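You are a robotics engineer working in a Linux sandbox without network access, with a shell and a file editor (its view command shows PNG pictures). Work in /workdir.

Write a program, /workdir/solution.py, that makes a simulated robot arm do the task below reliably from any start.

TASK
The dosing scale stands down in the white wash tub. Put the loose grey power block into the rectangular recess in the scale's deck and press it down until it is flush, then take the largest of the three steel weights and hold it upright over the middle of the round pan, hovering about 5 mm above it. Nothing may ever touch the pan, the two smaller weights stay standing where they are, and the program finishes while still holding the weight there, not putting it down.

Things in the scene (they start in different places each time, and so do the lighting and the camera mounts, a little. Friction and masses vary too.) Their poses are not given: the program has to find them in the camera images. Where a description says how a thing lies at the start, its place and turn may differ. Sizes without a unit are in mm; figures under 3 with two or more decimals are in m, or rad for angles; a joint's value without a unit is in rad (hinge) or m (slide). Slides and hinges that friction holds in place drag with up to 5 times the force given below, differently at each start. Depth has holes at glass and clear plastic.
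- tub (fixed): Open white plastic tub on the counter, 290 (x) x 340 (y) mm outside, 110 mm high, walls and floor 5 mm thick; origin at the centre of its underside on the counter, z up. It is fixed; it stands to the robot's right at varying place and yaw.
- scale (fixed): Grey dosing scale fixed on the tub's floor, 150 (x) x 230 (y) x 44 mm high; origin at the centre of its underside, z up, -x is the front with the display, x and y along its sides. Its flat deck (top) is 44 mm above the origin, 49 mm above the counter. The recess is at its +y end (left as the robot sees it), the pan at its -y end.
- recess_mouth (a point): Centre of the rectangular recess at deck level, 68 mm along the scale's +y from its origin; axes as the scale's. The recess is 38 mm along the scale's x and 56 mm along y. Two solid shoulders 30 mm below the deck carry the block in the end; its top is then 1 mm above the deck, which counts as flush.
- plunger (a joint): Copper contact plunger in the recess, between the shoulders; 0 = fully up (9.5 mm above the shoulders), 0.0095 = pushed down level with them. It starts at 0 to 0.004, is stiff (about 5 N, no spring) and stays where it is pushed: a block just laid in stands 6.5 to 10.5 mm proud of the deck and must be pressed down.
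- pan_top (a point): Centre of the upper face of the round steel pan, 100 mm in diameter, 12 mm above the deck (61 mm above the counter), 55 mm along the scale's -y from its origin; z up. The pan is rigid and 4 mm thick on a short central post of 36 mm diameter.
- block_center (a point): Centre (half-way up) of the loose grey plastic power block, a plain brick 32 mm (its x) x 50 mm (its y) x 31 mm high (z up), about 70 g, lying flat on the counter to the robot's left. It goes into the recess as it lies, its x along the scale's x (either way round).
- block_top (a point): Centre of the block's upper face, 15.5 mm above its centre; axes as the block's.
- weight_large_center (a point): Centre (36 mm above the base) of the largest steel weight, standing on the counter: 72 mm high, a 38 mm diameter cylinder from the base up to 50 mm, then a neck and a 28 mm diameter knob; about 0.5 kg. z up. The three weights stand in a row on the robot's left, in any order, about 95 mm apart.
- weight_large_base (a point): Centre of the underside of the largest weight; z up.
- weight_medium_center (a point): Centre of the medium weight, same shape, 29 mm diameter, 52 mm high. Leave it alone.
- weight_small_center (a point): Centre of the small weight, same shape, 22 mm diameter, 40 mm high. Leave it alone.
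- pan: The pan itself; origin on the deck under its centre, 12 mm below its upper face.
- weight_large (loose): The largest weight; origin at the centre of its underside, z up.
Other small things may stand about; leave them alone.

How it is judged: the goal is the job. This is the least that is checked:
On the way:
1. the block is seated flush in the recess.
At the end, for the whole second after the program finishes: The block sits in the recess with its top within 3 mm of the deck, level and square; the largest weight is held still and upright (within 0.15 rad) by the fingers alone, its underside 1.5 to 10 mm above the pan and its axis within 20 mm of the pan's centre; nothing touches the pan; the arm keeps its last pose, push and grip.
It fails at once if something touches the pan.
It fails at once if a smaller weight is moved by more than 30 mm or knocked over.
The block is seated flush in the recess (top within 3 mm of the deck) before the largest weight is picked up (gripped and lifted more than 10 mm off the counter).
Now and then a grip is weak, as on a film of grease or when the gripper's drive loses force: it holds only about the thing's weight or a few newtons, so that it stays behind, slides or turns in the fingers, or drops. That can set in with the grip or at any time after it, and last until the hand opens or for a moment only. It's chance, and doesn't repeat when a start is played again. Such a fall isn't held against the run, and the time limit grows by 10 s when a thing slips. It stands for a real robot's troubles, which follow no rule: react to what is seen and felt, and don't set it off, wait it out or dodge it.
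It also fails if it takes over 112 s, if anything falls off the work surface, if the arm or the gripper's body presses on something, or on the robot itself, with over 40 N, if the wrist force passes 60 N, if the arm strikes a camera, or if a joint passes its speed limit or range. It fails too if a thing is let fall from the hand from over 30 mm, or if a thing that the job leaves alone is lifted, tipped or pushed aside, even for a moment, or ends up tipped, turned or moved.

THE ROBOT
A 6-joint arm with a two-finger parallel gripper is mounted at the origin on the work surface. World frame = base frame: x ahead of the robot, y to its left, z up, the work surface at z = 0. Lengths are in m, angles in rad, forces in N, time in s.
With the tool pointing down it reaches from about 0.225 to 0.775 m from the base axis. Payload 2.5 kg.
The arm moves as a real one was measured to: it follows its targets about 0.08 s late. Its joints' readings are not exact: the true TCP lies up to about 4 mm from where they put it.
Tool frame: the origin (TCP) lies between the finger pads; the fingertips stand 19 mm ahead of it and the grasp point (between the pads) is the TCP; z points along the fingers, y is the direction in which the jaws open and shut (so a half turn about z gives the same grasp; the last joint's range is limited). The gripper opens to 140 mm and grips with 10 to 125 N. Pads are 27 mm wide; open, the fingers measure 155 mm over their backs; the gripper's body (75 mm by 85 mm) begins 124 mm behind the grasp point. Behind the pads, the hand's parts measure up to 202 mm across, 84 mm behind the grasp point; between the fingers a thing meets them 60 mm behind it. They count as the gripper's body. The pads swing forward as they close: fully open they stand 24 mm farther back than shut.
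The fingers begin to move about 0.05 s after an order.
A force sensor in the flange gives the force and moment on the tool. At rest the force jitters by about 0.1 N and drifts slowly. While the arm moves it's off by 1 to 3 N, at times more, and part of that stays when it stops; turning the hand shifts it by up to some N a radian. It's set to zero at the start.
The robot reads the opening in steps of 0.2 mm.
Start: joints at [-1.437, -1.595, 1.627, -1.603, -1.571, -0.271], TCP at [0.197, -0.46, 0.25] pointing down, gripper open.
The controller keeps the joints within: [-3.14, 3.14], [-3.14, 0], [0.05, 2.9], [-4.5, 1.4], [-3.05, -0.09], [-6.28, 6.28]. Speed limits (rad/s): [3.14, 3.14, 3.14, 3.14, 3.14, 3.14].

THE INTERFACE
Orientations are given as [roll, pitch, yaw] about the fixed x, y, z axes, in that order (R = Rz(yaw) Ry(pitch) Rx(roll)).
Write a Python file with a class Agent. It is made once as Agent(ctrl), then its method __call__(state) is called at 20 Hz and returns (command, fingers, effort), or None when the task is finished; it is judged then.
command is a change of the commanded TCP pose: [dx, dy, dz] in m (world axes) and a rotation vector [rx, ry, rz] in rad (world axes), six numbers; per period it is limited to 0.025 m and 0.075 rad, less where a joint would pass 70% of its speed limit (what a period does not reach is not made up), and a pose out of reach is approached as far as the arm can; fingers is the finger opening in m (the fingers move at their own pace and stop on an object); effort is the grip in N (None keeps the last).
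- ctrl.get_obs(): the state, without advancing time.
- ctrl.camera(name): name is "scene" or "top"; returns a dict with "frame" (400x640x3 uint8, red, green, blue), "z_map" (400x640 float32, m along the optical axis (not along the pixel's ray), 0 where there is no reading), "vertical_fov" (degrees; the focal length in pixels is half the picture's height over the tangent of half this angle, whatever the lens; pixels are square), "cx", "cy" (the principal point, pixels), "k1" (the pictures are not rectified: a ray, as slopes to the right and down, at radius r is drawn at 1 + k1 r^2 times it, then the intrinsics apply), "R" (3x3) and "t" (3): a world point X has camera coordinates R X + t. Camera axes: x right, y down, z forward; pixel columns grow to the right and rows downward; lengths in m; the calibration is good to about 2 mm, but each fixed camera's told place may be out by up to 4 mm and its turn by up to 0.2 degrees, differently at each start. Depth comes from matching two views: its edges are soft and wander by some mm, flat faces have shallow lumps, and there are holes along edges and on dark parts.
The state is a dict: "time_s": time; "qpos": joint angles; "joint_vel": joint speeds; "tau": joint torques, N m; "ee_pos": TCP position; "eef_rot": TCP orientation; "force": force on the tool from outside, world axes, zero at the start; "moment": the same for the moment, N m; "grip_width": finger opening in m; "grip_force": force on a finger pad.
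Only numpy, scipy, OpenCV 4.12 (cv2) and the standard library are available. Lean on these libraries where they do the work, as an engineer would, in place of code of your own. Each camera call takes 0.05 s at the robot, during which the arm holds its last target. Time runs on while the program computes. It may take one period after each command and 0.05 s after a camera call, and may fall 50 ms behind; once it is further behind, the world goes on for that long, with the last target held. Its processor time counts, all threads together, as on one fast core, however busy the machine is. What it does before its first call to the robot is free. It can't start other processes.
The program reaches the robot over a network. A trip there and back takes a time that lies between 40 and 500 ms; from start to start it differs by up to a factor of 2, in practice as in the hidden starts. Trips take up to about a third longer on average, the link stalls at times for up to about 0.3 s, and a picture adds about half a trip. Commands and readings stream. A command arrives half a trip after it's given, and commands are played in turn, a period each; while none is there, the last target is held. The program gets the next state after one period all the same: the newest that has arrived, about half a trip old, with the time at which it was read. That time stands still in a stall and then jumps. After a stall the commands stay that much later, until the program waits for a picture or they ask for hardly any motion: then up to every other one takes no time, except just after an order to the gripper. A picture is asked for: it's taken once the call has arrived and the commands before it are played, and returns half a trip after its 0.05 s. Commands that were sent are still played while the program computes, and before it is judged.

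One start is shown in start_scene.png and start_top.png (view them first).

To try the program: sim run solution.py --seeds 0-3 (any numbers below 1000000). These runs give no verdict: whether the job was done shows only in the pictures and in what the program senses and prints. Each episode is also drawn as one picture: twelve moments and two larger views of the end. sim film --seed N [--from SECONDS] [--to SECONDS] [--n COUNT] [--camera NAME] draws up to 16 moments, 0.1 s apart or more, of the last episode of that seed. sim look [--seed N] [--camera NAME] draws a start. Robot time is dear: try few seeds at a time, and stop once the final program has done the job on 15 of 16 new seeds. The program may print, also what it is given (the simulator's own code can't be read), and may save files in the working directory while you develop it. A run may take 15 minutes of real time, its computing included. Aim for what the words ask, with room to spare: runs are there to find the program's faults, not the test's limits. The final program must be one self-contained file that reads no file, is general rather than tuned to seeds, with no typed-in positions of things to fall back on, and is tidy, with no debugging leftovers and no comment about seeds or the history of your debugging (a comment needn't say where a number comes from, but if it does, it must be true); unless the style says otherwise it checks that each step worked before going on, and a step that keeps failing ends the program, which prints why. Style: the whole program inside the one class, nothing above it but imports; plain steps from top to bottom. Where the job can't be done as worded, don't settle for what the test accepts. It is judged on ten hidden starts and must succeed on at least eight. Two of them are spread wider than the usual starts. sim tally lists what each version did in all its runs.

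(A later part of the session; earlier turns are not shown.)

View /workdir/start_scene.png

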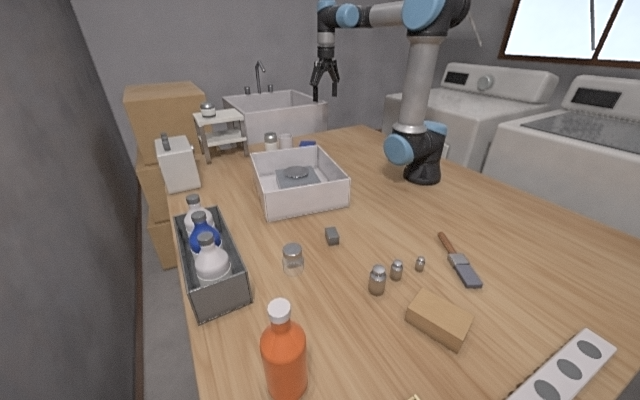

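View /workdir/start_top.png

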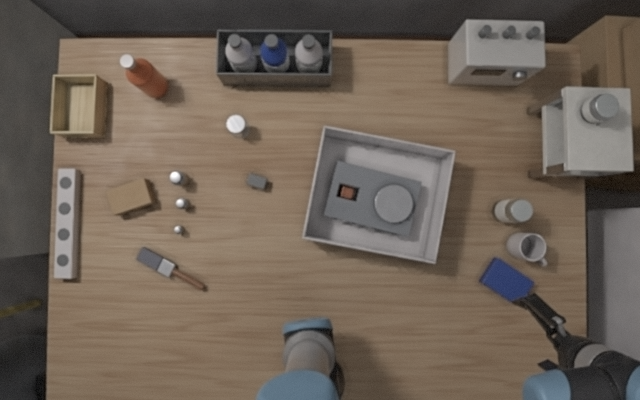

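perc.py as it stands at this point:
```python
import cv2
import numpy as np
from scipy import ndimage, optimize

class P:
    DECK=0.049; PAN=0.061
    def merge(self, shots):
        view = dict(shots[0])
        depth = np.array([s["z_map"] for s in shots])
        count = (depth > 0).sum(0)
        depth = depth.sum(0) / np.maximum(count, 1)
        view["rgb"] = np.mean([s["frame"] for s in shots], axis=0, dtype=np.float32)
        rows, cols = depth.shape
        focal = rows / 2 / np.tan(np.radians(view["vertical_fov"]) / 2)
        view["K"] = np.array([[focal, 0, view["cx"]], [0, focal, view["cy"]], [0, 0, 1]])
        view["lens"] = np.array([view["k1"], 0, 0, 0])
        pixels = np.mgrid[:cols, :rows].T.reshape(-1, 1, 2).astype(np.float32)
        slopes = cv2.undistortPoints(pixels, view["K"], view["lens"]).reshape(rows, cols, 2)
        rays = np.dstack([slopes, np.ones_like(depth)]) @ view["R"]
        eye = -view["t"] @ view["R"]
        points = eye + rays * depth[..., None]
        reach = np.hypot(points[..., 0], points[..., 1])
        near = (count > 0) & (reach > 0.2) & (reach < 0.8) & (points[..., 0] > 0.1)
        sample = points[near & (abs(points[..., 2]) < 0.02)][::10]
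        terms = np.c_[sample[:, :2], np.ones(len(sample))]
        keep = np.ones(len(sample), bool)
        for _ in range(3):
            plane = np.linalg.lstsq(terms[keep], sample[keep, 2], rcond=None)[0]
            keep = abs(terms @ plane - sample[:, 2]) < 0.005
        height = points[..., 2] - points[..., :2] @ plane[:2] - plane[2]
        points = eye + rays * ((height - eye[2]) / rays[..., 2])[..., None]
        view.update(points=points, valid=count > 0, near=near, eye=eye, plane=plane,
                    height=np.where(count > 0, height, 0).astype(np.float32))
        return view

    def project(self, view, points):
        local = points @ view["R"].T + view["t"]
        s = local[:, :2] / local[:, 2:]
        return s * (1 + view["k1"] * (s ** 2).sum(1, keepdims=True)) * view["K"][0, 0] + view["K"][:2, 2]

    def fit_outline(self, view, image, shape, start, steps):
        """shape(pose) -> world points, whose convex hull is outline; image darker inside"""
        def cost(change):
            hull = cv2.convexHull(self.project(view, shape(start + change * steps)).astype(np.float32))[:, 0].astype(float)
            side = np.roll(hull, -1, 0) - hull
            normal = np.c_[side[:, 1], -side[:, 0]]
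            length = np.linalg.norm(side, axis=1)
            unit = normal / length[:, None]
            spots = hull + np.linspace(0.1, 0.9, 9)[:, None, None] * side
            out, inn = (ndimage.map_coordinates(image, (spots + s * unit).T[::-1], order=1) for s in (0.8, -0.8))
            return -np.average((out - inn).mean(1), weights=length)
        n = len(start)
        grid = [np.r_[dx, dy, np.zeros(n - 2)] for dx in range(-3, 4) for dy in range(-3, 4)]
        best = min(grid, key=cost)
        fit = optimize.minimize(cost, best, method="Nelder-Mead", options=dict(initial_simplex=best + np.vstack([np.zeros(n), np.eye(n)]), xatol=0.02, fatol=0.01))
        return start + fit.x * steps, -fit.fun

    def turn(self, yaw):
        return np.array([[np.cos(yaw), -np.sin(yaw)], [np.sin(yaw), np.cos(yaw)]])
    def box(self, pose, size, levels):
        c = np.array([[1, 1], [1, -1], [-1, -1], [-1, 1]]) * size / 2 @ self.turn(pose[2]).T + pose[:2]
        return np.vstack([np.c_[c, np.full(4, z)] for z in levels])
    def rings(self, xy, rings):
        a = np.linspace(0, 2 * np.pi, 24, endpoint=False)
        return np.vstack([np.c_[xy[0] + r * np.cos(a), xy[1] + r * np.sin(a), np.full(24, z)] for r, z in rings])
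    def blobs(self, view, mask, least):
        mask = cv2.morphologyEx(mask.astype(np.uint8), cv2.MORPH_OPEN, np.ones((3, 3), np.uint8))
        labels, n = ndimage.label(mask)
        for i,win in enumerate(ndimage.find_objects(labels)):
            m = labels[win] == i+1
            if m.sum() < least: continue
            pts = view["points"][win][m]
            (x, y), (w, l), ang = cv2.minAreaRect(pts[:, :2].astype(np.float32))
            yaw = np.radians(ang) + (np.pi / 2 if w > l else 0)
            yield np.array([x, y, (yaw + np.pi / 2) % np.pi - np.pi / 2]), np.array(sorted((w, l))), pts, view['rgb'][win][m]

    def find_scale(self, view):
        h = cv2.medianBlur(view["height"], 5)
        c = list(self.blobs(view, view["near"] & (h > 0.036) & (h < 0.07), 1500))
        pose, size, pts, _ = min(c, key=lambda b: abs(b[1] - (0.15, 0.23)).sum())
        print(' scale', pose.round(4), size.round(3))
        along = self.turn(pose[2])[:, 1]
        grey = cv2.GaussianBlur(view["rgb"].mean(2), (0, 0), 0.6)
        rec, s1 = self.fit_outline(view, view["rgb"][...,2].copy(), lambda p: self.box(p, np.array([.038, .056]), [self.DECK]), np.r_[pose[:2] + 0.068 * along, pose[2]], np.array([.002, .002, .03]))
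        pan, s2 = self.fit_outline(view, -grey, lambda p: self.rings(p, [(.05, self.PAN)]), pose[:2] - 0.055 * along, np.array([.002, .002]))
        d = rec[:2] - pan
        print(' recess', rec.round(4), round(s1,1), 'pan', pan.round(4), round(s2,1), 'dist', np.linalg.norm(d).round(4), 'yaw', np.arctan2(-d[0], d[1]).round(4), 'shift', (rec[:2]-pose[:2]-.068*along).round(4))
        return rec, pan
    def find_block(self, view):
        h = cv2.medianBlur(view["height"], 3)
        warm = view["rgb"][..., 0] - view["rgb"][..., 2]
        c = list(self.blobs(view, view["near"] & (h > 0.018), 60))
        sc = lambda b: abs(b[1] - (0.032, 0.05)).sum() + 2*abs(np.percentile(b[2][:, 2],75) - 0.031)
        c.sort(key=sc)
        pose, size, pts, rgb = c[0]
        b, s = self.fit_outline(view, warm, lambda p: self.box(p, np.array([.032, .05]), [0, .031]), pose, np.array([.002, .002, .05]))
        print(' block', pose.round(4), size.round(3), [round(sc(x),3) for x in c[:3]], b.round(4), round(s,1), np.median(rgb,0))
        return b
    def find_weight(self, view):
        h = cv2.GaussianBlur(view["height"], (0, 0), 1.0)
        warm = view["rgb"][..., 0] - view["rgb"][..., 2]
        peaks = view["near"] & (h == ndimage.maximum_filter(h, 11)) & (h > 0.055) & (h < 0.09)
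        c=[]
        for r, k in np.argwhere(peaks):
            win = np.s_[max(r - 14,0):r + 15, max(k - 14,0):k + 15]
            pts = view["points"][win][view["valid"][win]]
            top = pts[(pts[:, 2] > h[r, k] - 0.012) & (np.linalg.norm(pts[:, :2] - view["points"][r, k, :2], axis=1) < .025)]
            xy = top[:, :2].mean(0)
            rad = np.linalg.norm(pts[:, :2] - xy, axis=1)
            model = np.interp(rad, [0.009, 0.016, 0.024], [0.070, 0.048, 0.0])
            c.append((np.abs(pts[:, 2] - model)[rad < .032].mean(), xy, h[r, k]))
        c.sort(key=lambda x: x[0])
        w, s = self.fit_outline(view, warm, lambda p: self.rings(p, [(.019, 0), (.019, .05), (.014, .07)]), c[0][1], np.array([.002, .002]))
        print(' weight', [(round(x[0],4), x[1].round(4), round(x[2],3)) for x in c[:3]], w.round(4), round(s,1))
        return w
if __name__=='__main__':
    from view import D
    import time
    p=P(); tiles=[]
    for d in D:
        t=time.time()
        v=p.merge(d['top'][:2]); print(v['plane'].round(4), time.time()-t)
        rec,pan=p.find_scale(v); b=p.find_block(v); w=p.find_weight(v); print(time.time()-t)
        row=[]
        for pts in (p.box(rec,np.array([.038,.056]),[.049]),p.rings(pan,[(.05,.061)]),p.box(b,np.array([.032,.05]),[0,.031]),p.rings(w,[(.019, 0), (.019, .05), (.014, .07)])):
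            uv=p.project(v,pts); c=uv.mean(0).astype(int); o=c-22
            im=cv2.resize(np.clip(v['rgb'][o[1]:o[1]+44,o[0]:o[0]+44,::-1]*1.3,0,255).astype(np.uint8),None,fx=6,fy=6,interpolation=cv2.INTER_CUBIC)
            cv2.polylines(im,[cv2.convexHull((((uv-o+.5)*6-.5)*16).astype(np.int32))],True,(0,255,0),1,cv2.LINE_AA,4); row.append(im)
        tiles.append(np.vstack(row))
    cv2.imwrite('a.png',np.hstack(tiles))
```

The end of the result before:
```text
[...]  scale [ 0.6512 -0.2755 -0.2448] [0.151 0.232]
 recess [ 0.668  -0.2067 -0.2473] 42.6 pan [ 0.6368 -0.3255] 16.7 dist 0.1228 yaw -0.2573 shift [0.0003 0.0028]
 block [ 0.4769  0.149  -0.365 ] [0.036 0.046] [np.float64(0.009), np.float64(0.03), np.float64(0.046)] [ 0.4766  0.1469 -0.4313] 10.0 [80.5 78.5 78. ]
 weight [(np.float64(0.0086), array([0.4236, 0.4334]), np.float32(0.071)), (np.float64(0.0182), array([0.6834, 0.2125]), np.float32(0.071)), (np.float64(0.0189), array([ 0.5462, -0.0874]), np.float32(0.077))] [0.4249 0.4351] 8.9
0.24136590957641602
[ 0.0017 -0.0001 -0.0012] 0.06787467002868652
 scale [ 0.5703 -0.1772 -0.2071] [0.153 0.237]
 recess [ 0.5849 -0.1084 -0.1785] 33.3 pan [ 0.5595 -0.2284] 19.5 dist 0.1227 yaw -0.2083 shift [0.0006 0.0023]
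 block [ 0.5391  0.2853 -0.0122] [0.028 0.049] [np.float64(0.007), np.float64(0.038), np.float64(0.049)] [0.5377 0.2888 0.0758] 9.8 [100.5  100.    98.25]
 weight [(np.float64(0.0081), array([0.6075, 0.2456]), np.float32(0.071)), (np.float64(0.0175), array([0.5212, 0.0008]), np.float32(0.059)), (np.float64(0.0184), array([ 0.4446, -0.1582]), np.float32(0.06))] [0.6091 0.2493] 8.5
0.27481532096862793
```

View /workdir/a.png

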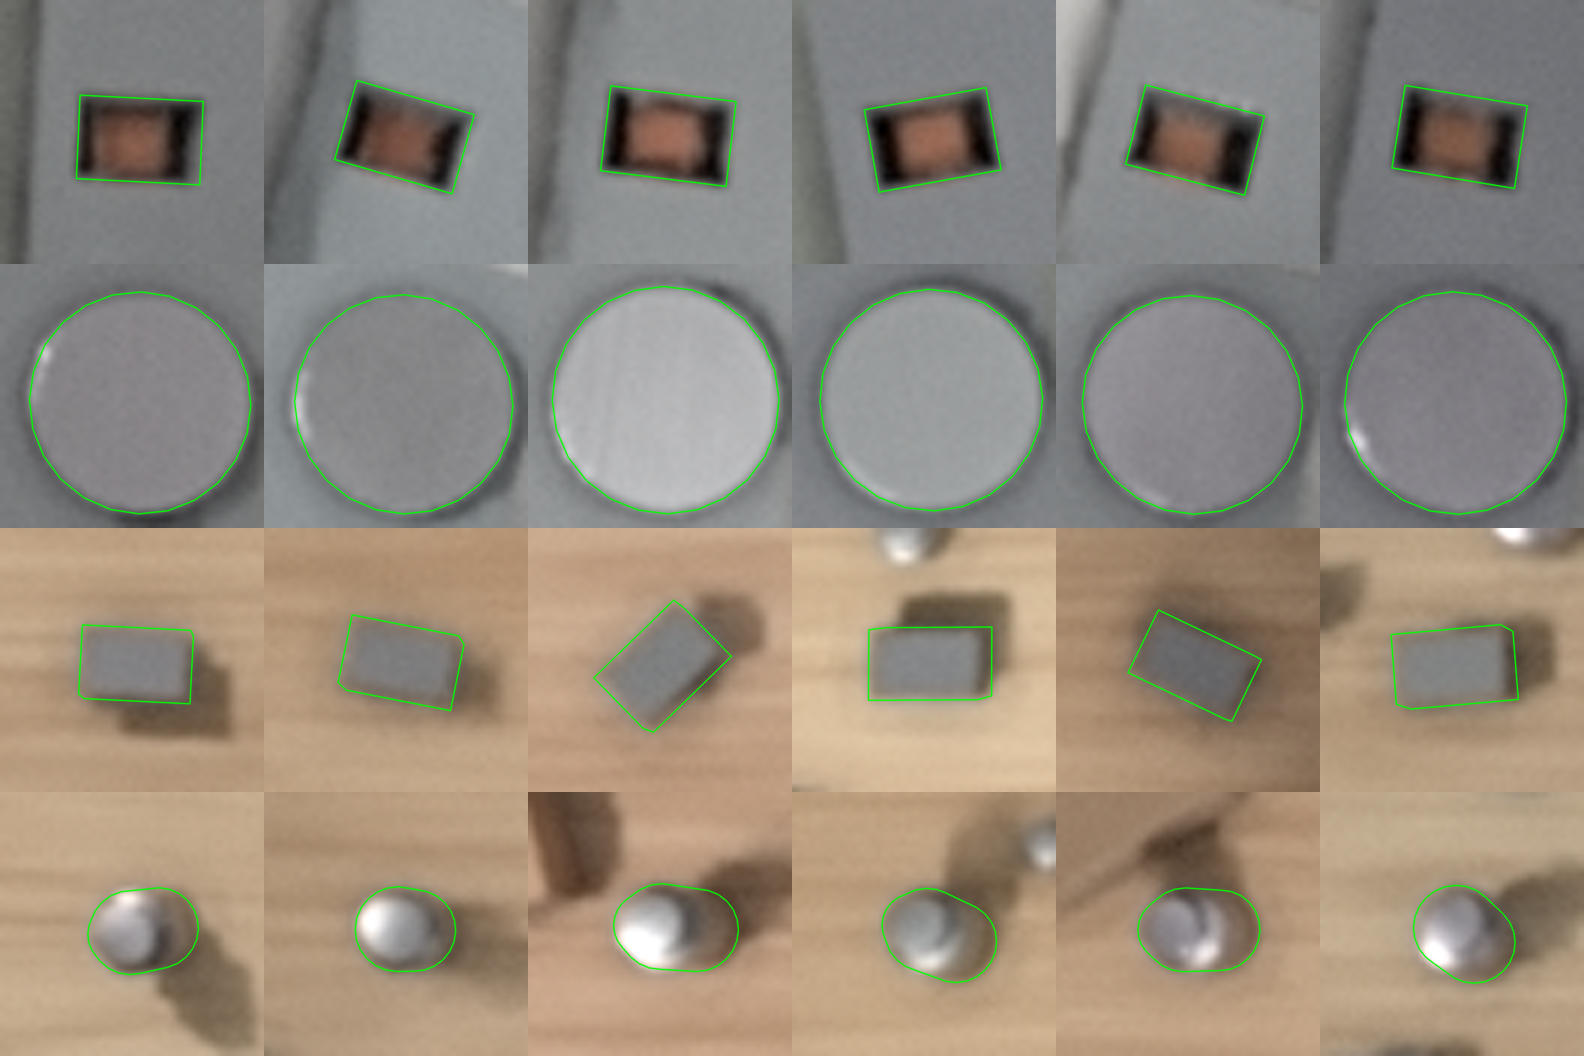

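```bash
cd /workdir; mkdir -p logs; cat > mk1.py <<'E'
src=open('perc.py').read().split("if __name__")[0]
src+='''
import pickle,time
from scipy.spatial.transform import Rotation as Ro
class Agent(P):
    def __init__(s, ctrl):
        s.c=ctrl; s.st=ctrl.get_obs(); s.pos=np.array(s.st['ee_pos']); s.yaw=s.st['eef_rot'][2]; s.w=0.14; s.e=10; s.g=s.run(); s.log=[]; s.tag=''
    def __call__(s, st):
        s.st=st; s.log.append((s.tag,st,s.pos.copy(),s.w))
        c=next(s.g,None)
        if c is None: pickle.dump(s.log,open('logs/exp.pkl','wb'))
        return c
    def step(s,d=(0,0,0),r=0):
        s.pos=s.pos+d; s.yaw+=r
        return (np.r_[d,0,0,r],s.w,s.e)
    def move(s,p,yaw=None,v=.25):
        d=np.array(p)-s.pos; r=0 if yaw is None else yaw-s.yaw
        n=int(max(np.linalg.norm(d)/v,abs(r)/.8,.3)/.05)+1
        u=np.linspace(0,1,n+1); u=u*u*(3-2*u)
        for k in np.diff(u): yield s.step(d*k,r*k)
    def wait(s,t):
        for _ in range(int(t/.05)): yield s.step()
    def run(s):
        v=s.merge([s.c.camera('top') for _ in range(2)])
        rec,pan=s.find_scale(v); d=rec[:2]-pan; yaw=np.arctan2(-d[0],d[1]); ax=s.turn(yaw)
        s.w=0; s.tag='move'
        yield from s.move(np.r_[rec[:2]+ax[:,0]*-.045,.2],yaw-np.pi/2)
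        yield from s.move(np.r_[s.pos[:2],.076])
        yield from s.wait(1); f0=s.st['force'].copy(); s.tag='touch'
        while s.st['force'][2]-f0[2]<3 and s.pos[2]>.055: yield s.step((0,0,-.00015))
        s.tag='hold';yield from s.wait(1)
        s.tag='up'
        for i in range(30): yield s.step((0,0,.00015))
        yield from s.move(np.r_[s.pos[:2],.078])
        yield from s.move(np.r_[rec[:2],.078])
        yield from s.wait(.7);s.tag='in'
        yield from s.move(np.r_[rec[:2],.058],v=.02)
        yield from s.wait(1); s.tag='open'; s.w=.04
        yield from s.wait(1.5)
        s.w=0; s.tag='close'
        yield from s.wait(1)
        yield from s.move(np.r_[rec[:2],.08])
'''
open('exp1.py','w').write(src)
E
python3 mk1.py; sim run exp1.py --seeds 0; cat > pl.py <<'E'
import pickle,numpy as np
np.set_printoptions(precision=2,suppress=True,linewidth=200)
L=pickle.load(open('logs/exp.pkl','rb'))
for i,(tag,st,p,w) in enumerate(L):
    if i%(5 if tag in('move',) else 2)==0: print(i,tag,round(st['time_s'],2),p*1e3,(st['ee_pos']-p)*1e3,st['force'],st['moment'],round(st['grip_width']*1e3,1),round(st['grip_force'],1))
E
python3 pl.py
```

```text
seed 0: ran (18.18 s, 0.06 s of it while the program computed)
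  peaks (forces smoothed over 0.04 s; joint_speed as a share of its limit): {'wrist_N': 33.57, 'joint_speed': 0.4}
  printed:
     scale [ 0.5199 -0.1569 -0.1161] [0.157 0.23 ]
     recess [ 0.5301 -0.0878 -0.1319] 43.5 pan [ 0.5127 -0.2093] 29.7 dist 0.1228 yaw -0.1418 shift [0.0023 0.0016]
seed 0 drawn, picture: /workdir/pics/film_7_0.png
1 run
0  0.0 [ 196.92 -459.6   250.2 ] [0. 0. 0.] [0. 0. 0.] [-0. -0.  0.] 140.1 0.0
5 move 1.18 [ 209.94 -442.54  247.94] [-13.02 -17.05   2.26] [ 0.11 -0.21 -0.09] [0.01 0.   0.01] 140.1 0.0
10 move 1.47 [ 244.12 -397.76  241.99] [-44.45 -58.2    7.61] [-0.45 -0.74 -0.29] [-0.11  0.08  0.  ] 107.2 0.0
15 move 1.7 [ 292.16 -334.8   233.63] [-71.91 -94.33  12.44] [-0.62 -0.81 -0.32] [-0.08  0.06 -0.  ] 49.0 0.0
20 move 1.96 [ 346.77 -263.24  224.13] [ -85.   -111.7    14.81] [ 1.51 -1.45 -0.32] [-0.05  0.01  0.  ] 0.0 0.0
25 move 2.17 [ 400.65 -192.64  214.76] [ -94.67 -124.53   16.54] [-0.14 -0.49 -0.18] [-0.03 -0.02 -0.  ] 0.0 0.0
30 move 2.46 [ 446.5  -132.55  206.79] [ -78.2  -103.01   13.7 ] [ 2.14 -0.69 -0.89] [-0.03 -0.08 -0.01] 0.0 0.0
35 move 2.68 [477.03 -92.54 201.48] [-70.06 -92.24  12.28] [ 2.32 -1.63 -1.15] [-0.08 -0.07 -0.  ] 0.0 0.0
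40 move 2.97 [485.52 -81.43 196.53] [-29.71 -39.06   8.68] [ 4.22 -0.45  0.45] [ 0.03 -0.17 -0.01] 0.0 0.0
45 move 3.2 [485.52 -81.43 119.65] [-5.41 -7.02 81.25] [ 3.61 -1.88 -0.22] [ 0.02 -0.17 -0.01] 0.0 0.0
50 move 3.43 [485.52 -81.43  76.  ] [  0.55  -0.19 115.46] [ 3.46 -1.75  3.59] [-0.07 -0.14 -0.  ] 0.0 0.0
55 move 3.71 [485.52 -81.43  76.  ] [ 0.07 -0.02 28.59] [ 3.94 -2.98 -1.17] [-0.09 -0.16  0.  ] 0.0 0.0
60 move 3.91 [485.52 -81.43  76.  ] [-0.4   0.16 -0.08] [ 4.   -1.67 -0.7 ] [-0.08 -0.13 -0.  ] 0.0 0.0
65 move 4.21 [485.52 -81.43  76.  ] [-0.    0.   -0.01] [ 3.46 -1.6   0.04] [-0.06 -0.13  0.  ] 0.0 0.0
70 touch 4.47 [485.52 -81.43  75.85] [0.   0.   0.15] [ 3.59 -1.2  -0.01] [-0.06 -0.13 -0.  ] 0.0 0.0
72 touch 4.55 [485.52 -81.43  75.55] [0.   0.   0.45] [ 3.59 -1.36  0.3 ] [-0.05 -0.13  0.  ] 0.0 0.0
74 touch 4.62 [485.52 -81.43  75.25] [0.   0.   0.75] [ 3.36 -1.62  0.03] [-0.06 -0.12  0.  ] 0.0 0.0
76 touch 4.77 [485.52 -81.43  74.95] [ 0.01 -0.    1.04] [ 3.38 -1.63  0.  ] [-0.07 -0.12 -0.  ] 0.0 0.0
78 touch 4.86 [485.52 -81.43  74.65] [0.   0.   1.14] [ 3.45 -1.65 -0.14] [-0.07 -0.13  0.  ] 0.0 0.0
80 touch 4.94 [485.52 -81.43  74.35] [ 0.01 -0.    1.26] [ 3.66 -1.45  0.18] [-0.06 -0.12 -0.01] 0.0 0.0
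82 touch 5.06 [485.52 -81.43  74.05] [-0.    0.    1.32] [ 3.51 -1.62 -0.26] [-0.06 -0.12 -0.  ] 0.0 0.0
84 touch 5.17 [485.52 -81.43  73.75] [ 0.01 -0.    1.34] [ 3.13 -2.27 -0.03] [-0.07 -0.11 -0.01] 0.0 0.0
86 touch 5.28 [485.52 -81.43  73.45] [0.   0.   1.31] [ 3.31 -1.99  0.1 ] [-0.07 -0.12 -0.01] 0.0 0.0
88 touch 5.35 [485.52 -81.43  73.15] [0.   0.   1.39] [ 3.58 -1.43  0.44] [-0.08 -0.12 -0.  ] 0.0 0.0
90 touch 5.46 [485.52 -81.43  72.85] [-0.01  0.    1.35] [ 3.29 -2.17  0.11] [-0.09 -0.13 -0.  ] 0.0 0.0
92 touch 5.55 [485.52 -81.43  72.55] [0.   0.   1.39] [ 3.63 -1.96  0.44] [-0.08 -0.13 -0.  ] 0.0 0.0
94 touch 5.67 [485.52 -81.43  72.25] [ 0.   -0.01  1.34] [ 3.68 -1.91  0.32] [-0.08 -0.13  0.  ] 0.0 0.0
96 touch 5.72 [485.52 -81.43  71.95] [0.   0.   1.49] [ 3.7  -1.88 -0.24] [-0.08 -0.12 -0.  ] 0.0 0.0
98 touch 5.88 [485.52 -81.43  71.65] [-0.    0.    1.31] [ 3.75 -1.99  0.09] [-0.07 -0.14 -0.01] 0.0 0.0
100 touch 5.97 [485.52 -81.43  71.35] [-0.    0.    1.31] [ 3.77 -1.94  0.16] [-0.08 -0.13 -0.  ] 0.0 0.0
102 touch 6.06 [485.52 -81.43  71.05] [-0.    0.    1.36] [ 3.85 -1.75 -0.04] [-0.07 -0.13 -0.  ] 0.0 0.0
104 touch 6.17 [485.52 -81.43  70.75] [ 0.   -0.    1.31] [ 3.79 -1.69 -0.08] [-0.07 -0.14  0.01] 0.0 0.0
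106 touch 6.27 [485.52 -81.43  70.45] [0.   0.   1.34] [ 3.82 -2.1  -0.34] [-0.07 -0.14 -0.01] 0.0 0.0
108 touch 6.36 [485.52 -81.43  70.15] [-0.   -0.    1.36] [ 4.03 -1.7  -0.33] [-0.06 -0.14  0.  ] 0.0 0.0
110 touch 6.47 [485.52 -81.43  69.85] [-0.    0.    1.34] [ 3.73 -1.69  0.08] [-0.08 -0.14  0.01] 0.0 0.0
112 touch 6.57 [485.52 -81.43  69.55] [0.   0.   1.34] [ 3.76 -2.02 -0.33] [-0.07 -0.14 -0.  ] 0.0 0.0
114 touch 6.63 [485.52 -81.43  69.25] [-0.    0.    1.43] [ 3.75 -1.49  0.06] [-0.07 -0.12  0.01] 0.0 0.0
116 touch 6.77 [485.52 -81.43  68.95] [ 0.   -0.    1.33] [ 3.8  -1.68 -0.15] [-0.06 -0.13 -0.  ] 0.0 0.0
118 touch 6.88 [485.52 -81.43  68.65] [0.   0.   1.31] [ 3.63 -1.55 -0.1 ] [-0.06 -0.13  0.  ] 0.0 0.0
120 touch 6.97 [485.52 -81.43  68.35] [-0.    0.    1.34] [ 3.37 -1.57 -0.08] [-0.06 -0.13 -0.  ] 0.0 0.0
122 touch 7.07 [485.52 -81.43  68.05] [0.   0.   1.34] [ 3.52 -1.51 -0.02] [-0.06 -0.12  0.  ] 0.0 0.0
124 touch 7.17 [485.52 -81.43  67.75] [-0.    0.    1.31] [ 3.41 -1.14 -0.14] [-0.06 -0.13  0.  ] 0.0 0.0
126 touch 7.28 [485.52 -81.43  67.45] [-0.    0.    1.31] [ 3.9  -1.3  -0.38] [-0.05 -0.13  0.  ] 0.0 0.0
128 touch 7.34 [485.52 -81.43  67.15] [-0.    0.    1.41] [ 3.9  -1.73 -0.22] [-0.07 -0.13  0.01] 0.0 0.0
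130 touch 7.42 [485.52 -81.43  66.85] [0.   0.   1.49] [ 3.52 -1.55 -0.31] [-0.07 -0.13 -0.  ] 0.0 0.0
132 touch 7.58 [485.52 -81.43  66.55] [0.   0.   1.31] [ 4.15 -1.4  -0.21] [-0.06 -0.14 -0.  ] 0.0 0.0
134 touch 7.67 [485.52 -81.43  66.25] [ 0.   -0.    1.31] [ 4.08 -1.4  -0.19] [-0.05 -0.15 -0.01] 0.0 0.0
136 touch 7.76 [485.52 -81.43  65.95] [-0.    0.    1.36] [ 4.33 -1.18 -0.33] [-0.06 -0.15  0.01] 0.0 0.0
138 touch 7.86 [485.52 -81.43  65.65] [ 0.01 -0.    1.37] [ 3.56 -1.07  2.73] [0.06 0.13 0.  ] 0.0 1.5
140 hold 7.94 [485.52 -81.43  65.5 ] [ 0.05 -0.02  1.47] [1.33 0.22 7.79] [ 0.37  0.91 -0.01] 0.0 4.0
142 hold 8.05 [485.52 -81.43  65.5 ] [ 0.09 -0.03  1.41] [-1.28  1.45 13.9 ] [ 0.75  1.85 -0.02] 0.0 7.1
144 hold 8.12 [485.52 -81.43  65.5 ] [ 0.11 -0.04  1.37] [-3.15  1.99 18.09] [ 0.98  2.44 -0.01] 0.0 9.1
146 hold 8.26 [485.52 -81.43  65.5 ] [ 0.15 -0.05  1.3 ] [-6.59  3.37 26.87] [ 1.48  3.76 -0.  ] 0.0 13.4
148 hold 8.38 [485.52 -81.43  65.5 ] [ 0.18 -0.06  1.28] [-8.72  4.03 30.23] [ 1.71  4.41 -0.01] 0.0 15.3
150 hold 8.46 [485.52 -81.43  65.5 ] [ 0.18 -0.05  1.28] [-8.69  4.07 30.44] [ 1.7   4.38 -0.01] 0.0 15.2
152 hold 8.57 [485.52 -81.43  65.5 ] [ 0.18 -0.06  1.28] [-8.72  4.03 30.39] [ 1.7   4.37 -0.  ] 0.0 15.1
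154 hold 8.67 [485.52 -81.43  65.5 ] [ 0.18 -0.05  1.28] [-8.85  3.72 30.27] [ 1.7   4.38 -0.  ] 0.0 15.1
156 hold 8.77 [485.52 -81.43  65.5 ] [ 0.18 -0.05  1.28] [-8.8   3.92 30.21] [ 1.69  4.37 -0.01] 0.0 15.1
158 hold 8.87 [485.52 -81.43  65.5 ] [ 0.17 -0.05  1.28] [-8.84  3.94 30.21] [ 1.69  4.38 -0.01] 0.0 15.1
160 up 8.97 [485.52 -81.43  65.65] [ 0.18 -0.05  1.13] [-8.68  3.61 30.23] [ 1.69  4.38 -0.  ] 0.0 15.1
162 up 9.07 [485.52 -81.43  65.95] [ 0.18 -0.05  0.83] [-8.72  3.92 30.38] [1.7  4.38 0.01] 0.0 15.1
164 up 9.16 [485.52 -81.43  66.25] [ 0.17 -0.05  0.53] [-8.68  3.98 30.32] [ 1.7   4.38 -0.01] 0.0 15.1
166 up 9.25 [485.52 -81.43  66.55] [ 0.18 -0.06  0.23] [-8.88  3.96 30.44] [ 1.69  4.37 -0.02] 0.0 15.1
168 up 9.37 [485.52 -81.43  66.85] [ 0.16 -0.05 -0.03] [-6.72  3.09 25.8 ] [ 1.45  3.77 -0.01] 0.0 13.0
170 up 9.45 [485.52 -81.43  67.15] [ 0.15 -0.04 -0.29] [-4.78  2.32 20.78] [ 1.14  3.   -0.02] 0.0 10.5
172 up 9.56 [485.52 -81.43  67.45] [ 0.12 -0.03 -0.55] [-2.34  1.59 15.77] [ 0.85  2.21 -0.03] 0.0 7.9
174 up 9.62 [485.52 -81.43  67.75] [ 0.09 -0.02 -0.82] [-0.73  0.77 12.07] [ 0.61  1.65 -0.03] 0.0 5.9
176 up 9.77 [485.52 -81.43  68.05] [ 0.03  0.   -1.04] [ 2.   -0.86  4.06] [ 0.17  0.5  -0.01] 0.0 2.0
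178 up 9.85 [485.52 -81.43  68.35] [-0.01  0.02 -1.28] [ 4.18 -1.59  0.46] [-0.04 -0.06  0.01] 0.0 0.1
180 up 9.96 [485.52 -81.43  68.65] [-0.   -0.   -1.34] [ 4.19 -2.08  0.24] [-0.08 -0.15  0.  ] 0.0 0.0
182 up 10.07 [485.52 -81.43  68.95] [ 0.    0.   -1.33] [ 4.03 -2.02  0.19] [-0.08 -0.14 -0.01] 0.0 0.0
184 up 10.17 [485.52 -81.43  69.25] [-0.    0.   -1.33] [ 3.89 -1.57  0.23] [-0.07 -0.15 -0.  ] 0.0 0.0
186 up 10.28 [485.52 -81.43  69.55] [-0.    0.   -1.31] [ 4.14 -2.21  0.16] [-0.09 -0.15 -0.  ] 0.0 0.0
188 up 10.38 [485.52 -81.43  69.85] [-0.    0.   -1.32] [ 4.22 -1.95  0.28] [-0.09 -0.14 -0.01] 0.0 0.0
190 up 10.45 [485.52 -81.43  70.59] [-0.01  0.01 -1.83] [ 4.07 -1.64 -0.13] [-0.06 -0.15  0.  ] 0.0 0.0
192 up 10.55 [485.52 -81.43  74.  ] [-0.    0.   -4.93] [ 4.17 -1.6   0.07] [-0.07 -0.13 -0.  ] 0.0 0.0
194 up 10.66 [485.52 -81.43  77.41] [-0.    0.   -8.02] [ 4.51 -2.13  0.13] [-0.07 -0.13 -0.01] 0.0 0.0
196 up 10.78 [488.82 -81.9   78.  ] [-3.3   0.47 -8.26] [ 3.96 -1.74  0.22] [-0.08 -0.14 -0.01] 0.0 0.0
198 up 10.87 [507.79 -84.61  78.  ] [-22.3    3.19  -7.84] [ 3.85 -1.81  0.02] [-0.08 -0.15  0.  ] 0.0 0.0
200 up 10.97 [526.77 -87.32  78.  ] [-41.33   5.93  -5.36] [ 4.16 -2.16 -0.55] [-0.07 -0.14 -0.01] 0.0 0.0
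202 up 11.07 [530.07 -87.79  78.  ] [-44.54   6.36  -2.05] [ 3.99 -1.75 -0.52] [-0.07 -0.12  0.01] 0.0 0.0
204 up 11.17 [530.07 -87.79  78.  ] [-43.3    6.2   -0.19] [ 0.88 -1.63 -0.84] [-0.05  0.15 -0.  ] 0.0 0.0
206 up 11.26 [530.07 -87.79  78.  ] [-32.54   4.67   0.21] [ 1.46 -2.43  0.26] [-0.05  0.08  0.  ] 0.0 0.0
208 up 11.37 [530.07 -87.79  78.  ] [-11.31   1.53   0.25] [ 4.79 -2.61  0.23] [-0.11 -0.36 -0.01] 0.0 0.0
210 up 11.47 [530.07 -87.79  78.  ] [-1.07  0.07 -0.09] [ 4.77 -2.19 -1.1 ] [-0.09 -0.31 -0.01] 0.0 0.0
212 up 11.56 [530.07 -87.79  78.  ] [-0.04  0.   -0.15] [ 3.65 -1.79 -0.11] [-0.07 -0.14 -0.  ] 0.0 0.0
214 up 11.59 [530.07 -87.79  78.  ] [-0.02  0.01 -0.12] [ 3.67 -1.51  0.01] [-0.06 -0.13  0.  ] 0.0 0.0
216 in 11.71 [530.07 -87.79  77.49] [-0.01  0.01  0.48] [ 3.62 -1.61 -0.04] [-0.08 -0.13  0.01] 0.0 0.0
218 in 11.88 [530.07 -87.79  76.1 ] [-0.    0.01  1.9 ] [ 3.67 -1.79 -0.32] [-0.07 -0.13 -0.  ] 0.0 0.0
220 in 11.95 [530.07 -87.79  74.03] [-0.    0.    3.97] [ 3.8  -1.72 -0.59] [-0.07 -0.12  0.01] 0.0 0.0
222 in 12.06 [530.07 -87.79  71.5 ] [ 0.01 -0.    6.47] [ 3.97 -1.49 -0.26] [-0.06 -0.12  0.  ] 0.0 0.0
224 in 12.16 [530.07 -87.79  68.71] [ 0.02 -0.01  8.75] [ 3.83 -1.37 -0.26] [-0.07 -0.13 -0.  ] 0.0 0.0
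226 in 12.25 [530.07 -87.79  65.87] [ 0.03 -0.01 10.4 ] [ 3.77 -1.15  0.04] [-0.06 -0.13  0.  ] 0.0 0.0
228 in 12.38 [530.07 -87.79  63.19] [-0.01  0.01 10.84] [ 3.32 -1.24  0.2 ] [-0.07 -0.12 -0.  ] 0.0 0.0
230 in 12.47 [530.07 -87.79  60.86] [ 0.03 -0.01 10.94] [ 3.59 -1.43  0.59] [-0.08 -0.15 -0.  ] 0.0 0.0
232 in 12.57 [530.07 -87.79  59.11] [0.01 0.   9.94] [ 4.13 -1.19  0.33] [-0.06 -0.15  0.02] 0.0 0.0
234 in 12.65 [530.07 -87.79  58.13] [-0.    0.    8.78] [ 4.11 -1.5   0.25] [-0.07 -0.14 -0.  ] 0.0 0.0
236 in 12.78 [530.07 -87.79  58.  ] [-0.01  0.01  5.5 ] [ 4.04 -1.2  -0.25] [-0.05 -0.16  0.  ] 0.0 0.0
238 in 12.88 [530.07 -87.79  58.  ] [-0.02  0.    3.13] [ 3.83 -1.69  0.22] [-0.08 -0.14 -0.01] 0.0 0.0
240 in 12.97 [530.07 -87.79  58.  ] [-0.03  0.01  1.44] [ 4.18 -2.41  0.58] [-0.09 -0.13 -0.  ] 0.0 0.0
242 in 13.03 [530.07 -87.79  58.  ] [-0.04  0.02  0.59] [ 4.19 -2.13  0.25] [-0.09 -0.14  0.  ] 0.0 0.0
244 in 13.13 [530.07 -87.79  58.  ] [-0.04  0.02  0.03] [ 4.04 -1.85  0.52] [-0.07 -0.15 -0.  ] 0.0 0.0
246 in 13.28 [530.07 -87.79  58.  ] [-0.01  0.   -0.  ] [ 4.19 -2.    0.07] [-0.08 -0.15 -0.01] 0.0 0.0
248 in 13.34 [530.07 -87.79  58.  ] [-0.  0. -0.] [ 4.06 -1.82  0.35] [-0.08 -0.15 -0.01] 0.0 0.0
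250 in 13.43 [530.07 -87.79  58.  ] [-0.  0.  0.] [ 4.14 -2.04  0.3 ] [-0.09 -0.15 -0.01] 0.0 0.0
252 in 13.57 [530.07 -87.79  58.  ] [-0.  0. -0.] [ 3.83 -1.96  0.3 ] [-0.07 -0.15 -0.  ] 0.0 0.0
254 in 13.65 [530.07 -87.79  58.  ] [-0.  0.  0.] [ 4.1  -1.73  0.28] [-0.08 -0.16 -0.01] 0.0 0.0
256 open 13.72 [530.07 -87.79  58.  ] [-0.  0. -0.] [ 3.73 -2.18  0.39] [-0.08 -0.15 -0.01] 0.0 0.0
258 open 13.85 [530.07 -87.79  58.  ] [0. 0. 0.] [ 4.15 -1.95  0.25] [-0.08 -0.16 -0.  ] 0.0 0.0
260 open 13.96 [530.07 -87.79  58.  ] [0. 0. 0.] [ 3.83 -1.96  0.6 ] [-0.07 -0.14 -0.  ] 0.0 0.0
262 open 14.07 [530.07 -87.79  58.  ] [0. 0. 0.] [ 4.04 -1.95  0.28] [-0.08 -0.14 -0.  ] 0.0 0.0
264 open 14.17 [530.07 -87.79  58.  ] [-0.  0. -0.] [ 4.05 -1.76  0.37] [-0.08 -0.15 -0.  ] 9.9 0.0
266 open 14.23 [530.07 -87.79  58.  ] [-1.26  0.18 -0.15] [-15.89   1.46  15.73] [1.09 6.23 0.07] 15.6 9.9
268 open 14.38 [530.07 -87.79  58.  ] [-1.52  0.22 -0.13] [-15.78   1.33  15.31] [1.01 6.21 0.08] 16.3 9.9
270 open 14.47 [530.07 -87.79  58.  ] [-1.53  0.22 -0.14] [-15.65   1.22  15.16] [1.01 6.21 0.08] 16.3 9.9
272 open 14.57 [530.07 -87.79  58.  ] [-1.53  0.22 -0.14] [-15.63   1.25  15.29] [1.01 6.21 0.09] 16.3 9.9
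274 open 14.63 [530.07 -87.79  58.  ] [-1.53  0.22 -0.14] [-15.77   1.01  15.09] [1.02 6.22 0.08] 16.3 9.9
276 open 14.77 [530.07 -87.79  58.  ] [-1.52  0.22 -0.13] [-15.5    1.31  15.12] [1.01 6.21 0.08] 16.3 9.9
278 open 14.86 [530.07 -87.79  58.  ] [-1.53  0.22 -0.14] [-15.8    1.19  15.12] [1.02 6.22 0.08] 16.3 9.9
280 open 14.97 [530.07 -87.79  58.  ] [-1.53  0.22 -0.14] [-15.78   1.15  15.24] [1.   6.22 0.09] 16.3 9.9
282 open 15.05 [530.07 -87.79  58.  ] [-1.52  0.22 -0.13] [-15.59   1.16  15.25] [1.02 6.22 0.08] 16.3 9.9
284 open 15.18 [530.07 -87.79  58.  ] [-1.53  0.22 -0.14] [-15.7    1.3   15.28] [1.02 6.21 0.08] 16.3 9.9
286 close 15.26 [530.07 -87.79  58.  ] [-1.53  0.22 -0.14] [-15.86   1.24  15.15] [1.01 6.23 0.08] 16.3 9.9
288 close 15.38 [530.07 -87.79  58.  ] [-1.53  0.22 -0.14] [-15.67   1.3   15.  ] [1.01 6.22 0.08] 16.3 9.9
290 close 15.47 [530.07 -87.79  58.  ] [-1.53  0.22 -0.14] [-15.62   1.14  15.04] [1.01 6.22 0.09] 16.3 9.9
292 close 15.55 [530.07 -87.79  58.  ] [-1.53  0.22 -0.13] [-15.72   1.    14.93] [1.01 6.22 0.08] 16.3 9.9
294 close 15.62 [530.07 -87.79  58.  ] [-1.53  0.22 -0.14] [-15.58   1.48  15.01] [1.02 6.22 0.08] 16.3 9.9
296 close 15.77 [530.07 -87.79  58.  ] [-0.03  0.01  0.13] [ 4.19 -1.91  0.26] [-0.07 -0.16  0.  ] 0.5 0.0
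298 close 15.88 [530.07 -87.79  58.  ] [-0.    0.    0.02] [ 3.82 -1.74  0.21] [-0.07 -0.14 -0.  ] 0.0 0.0
300 close 15.95 [530.07 -87.79  58.  ] [-0.  0.  0.] [ 3.9  -1.46 -0.02] [-0.07 -0.13  0.  ] 0.0 0.0
302 close 16.07 [530.07 -87.79  58.  ] [-0.  0.  0.] [ 3.68 -1.59  0.09] [-0.07 -0.13 -0.  ] 0.0 0.0
304 close 16.18 [530.07 -87.79  58.  ] [-0.  0.  0.] [ 3.74 -1.61  0.05] [-0.07 -0.14 -0.  ] 0.0 0.0
306 close 16.24 [530.07 -87.79  59.63] [-0.    0.   -1.63] [ 3.64 -1.69  0.02] [-0.07 -0.15 -0.01] 0.0 0.0
308 close 16.3 [530.07 -87.79  69.  ] [  0.   0. -11.] [ 3.98 -1.73 -0.26] [-0.07 -0.13 -0.  ] 0.0 0.0
310 close 16.4 [530.07 -87.79  78.37] [ -0.     0.01 -20.37] [ 3.65 -1.68 -0.17] [-0.07 -0.13  0.  ] 0.0 0.0
```

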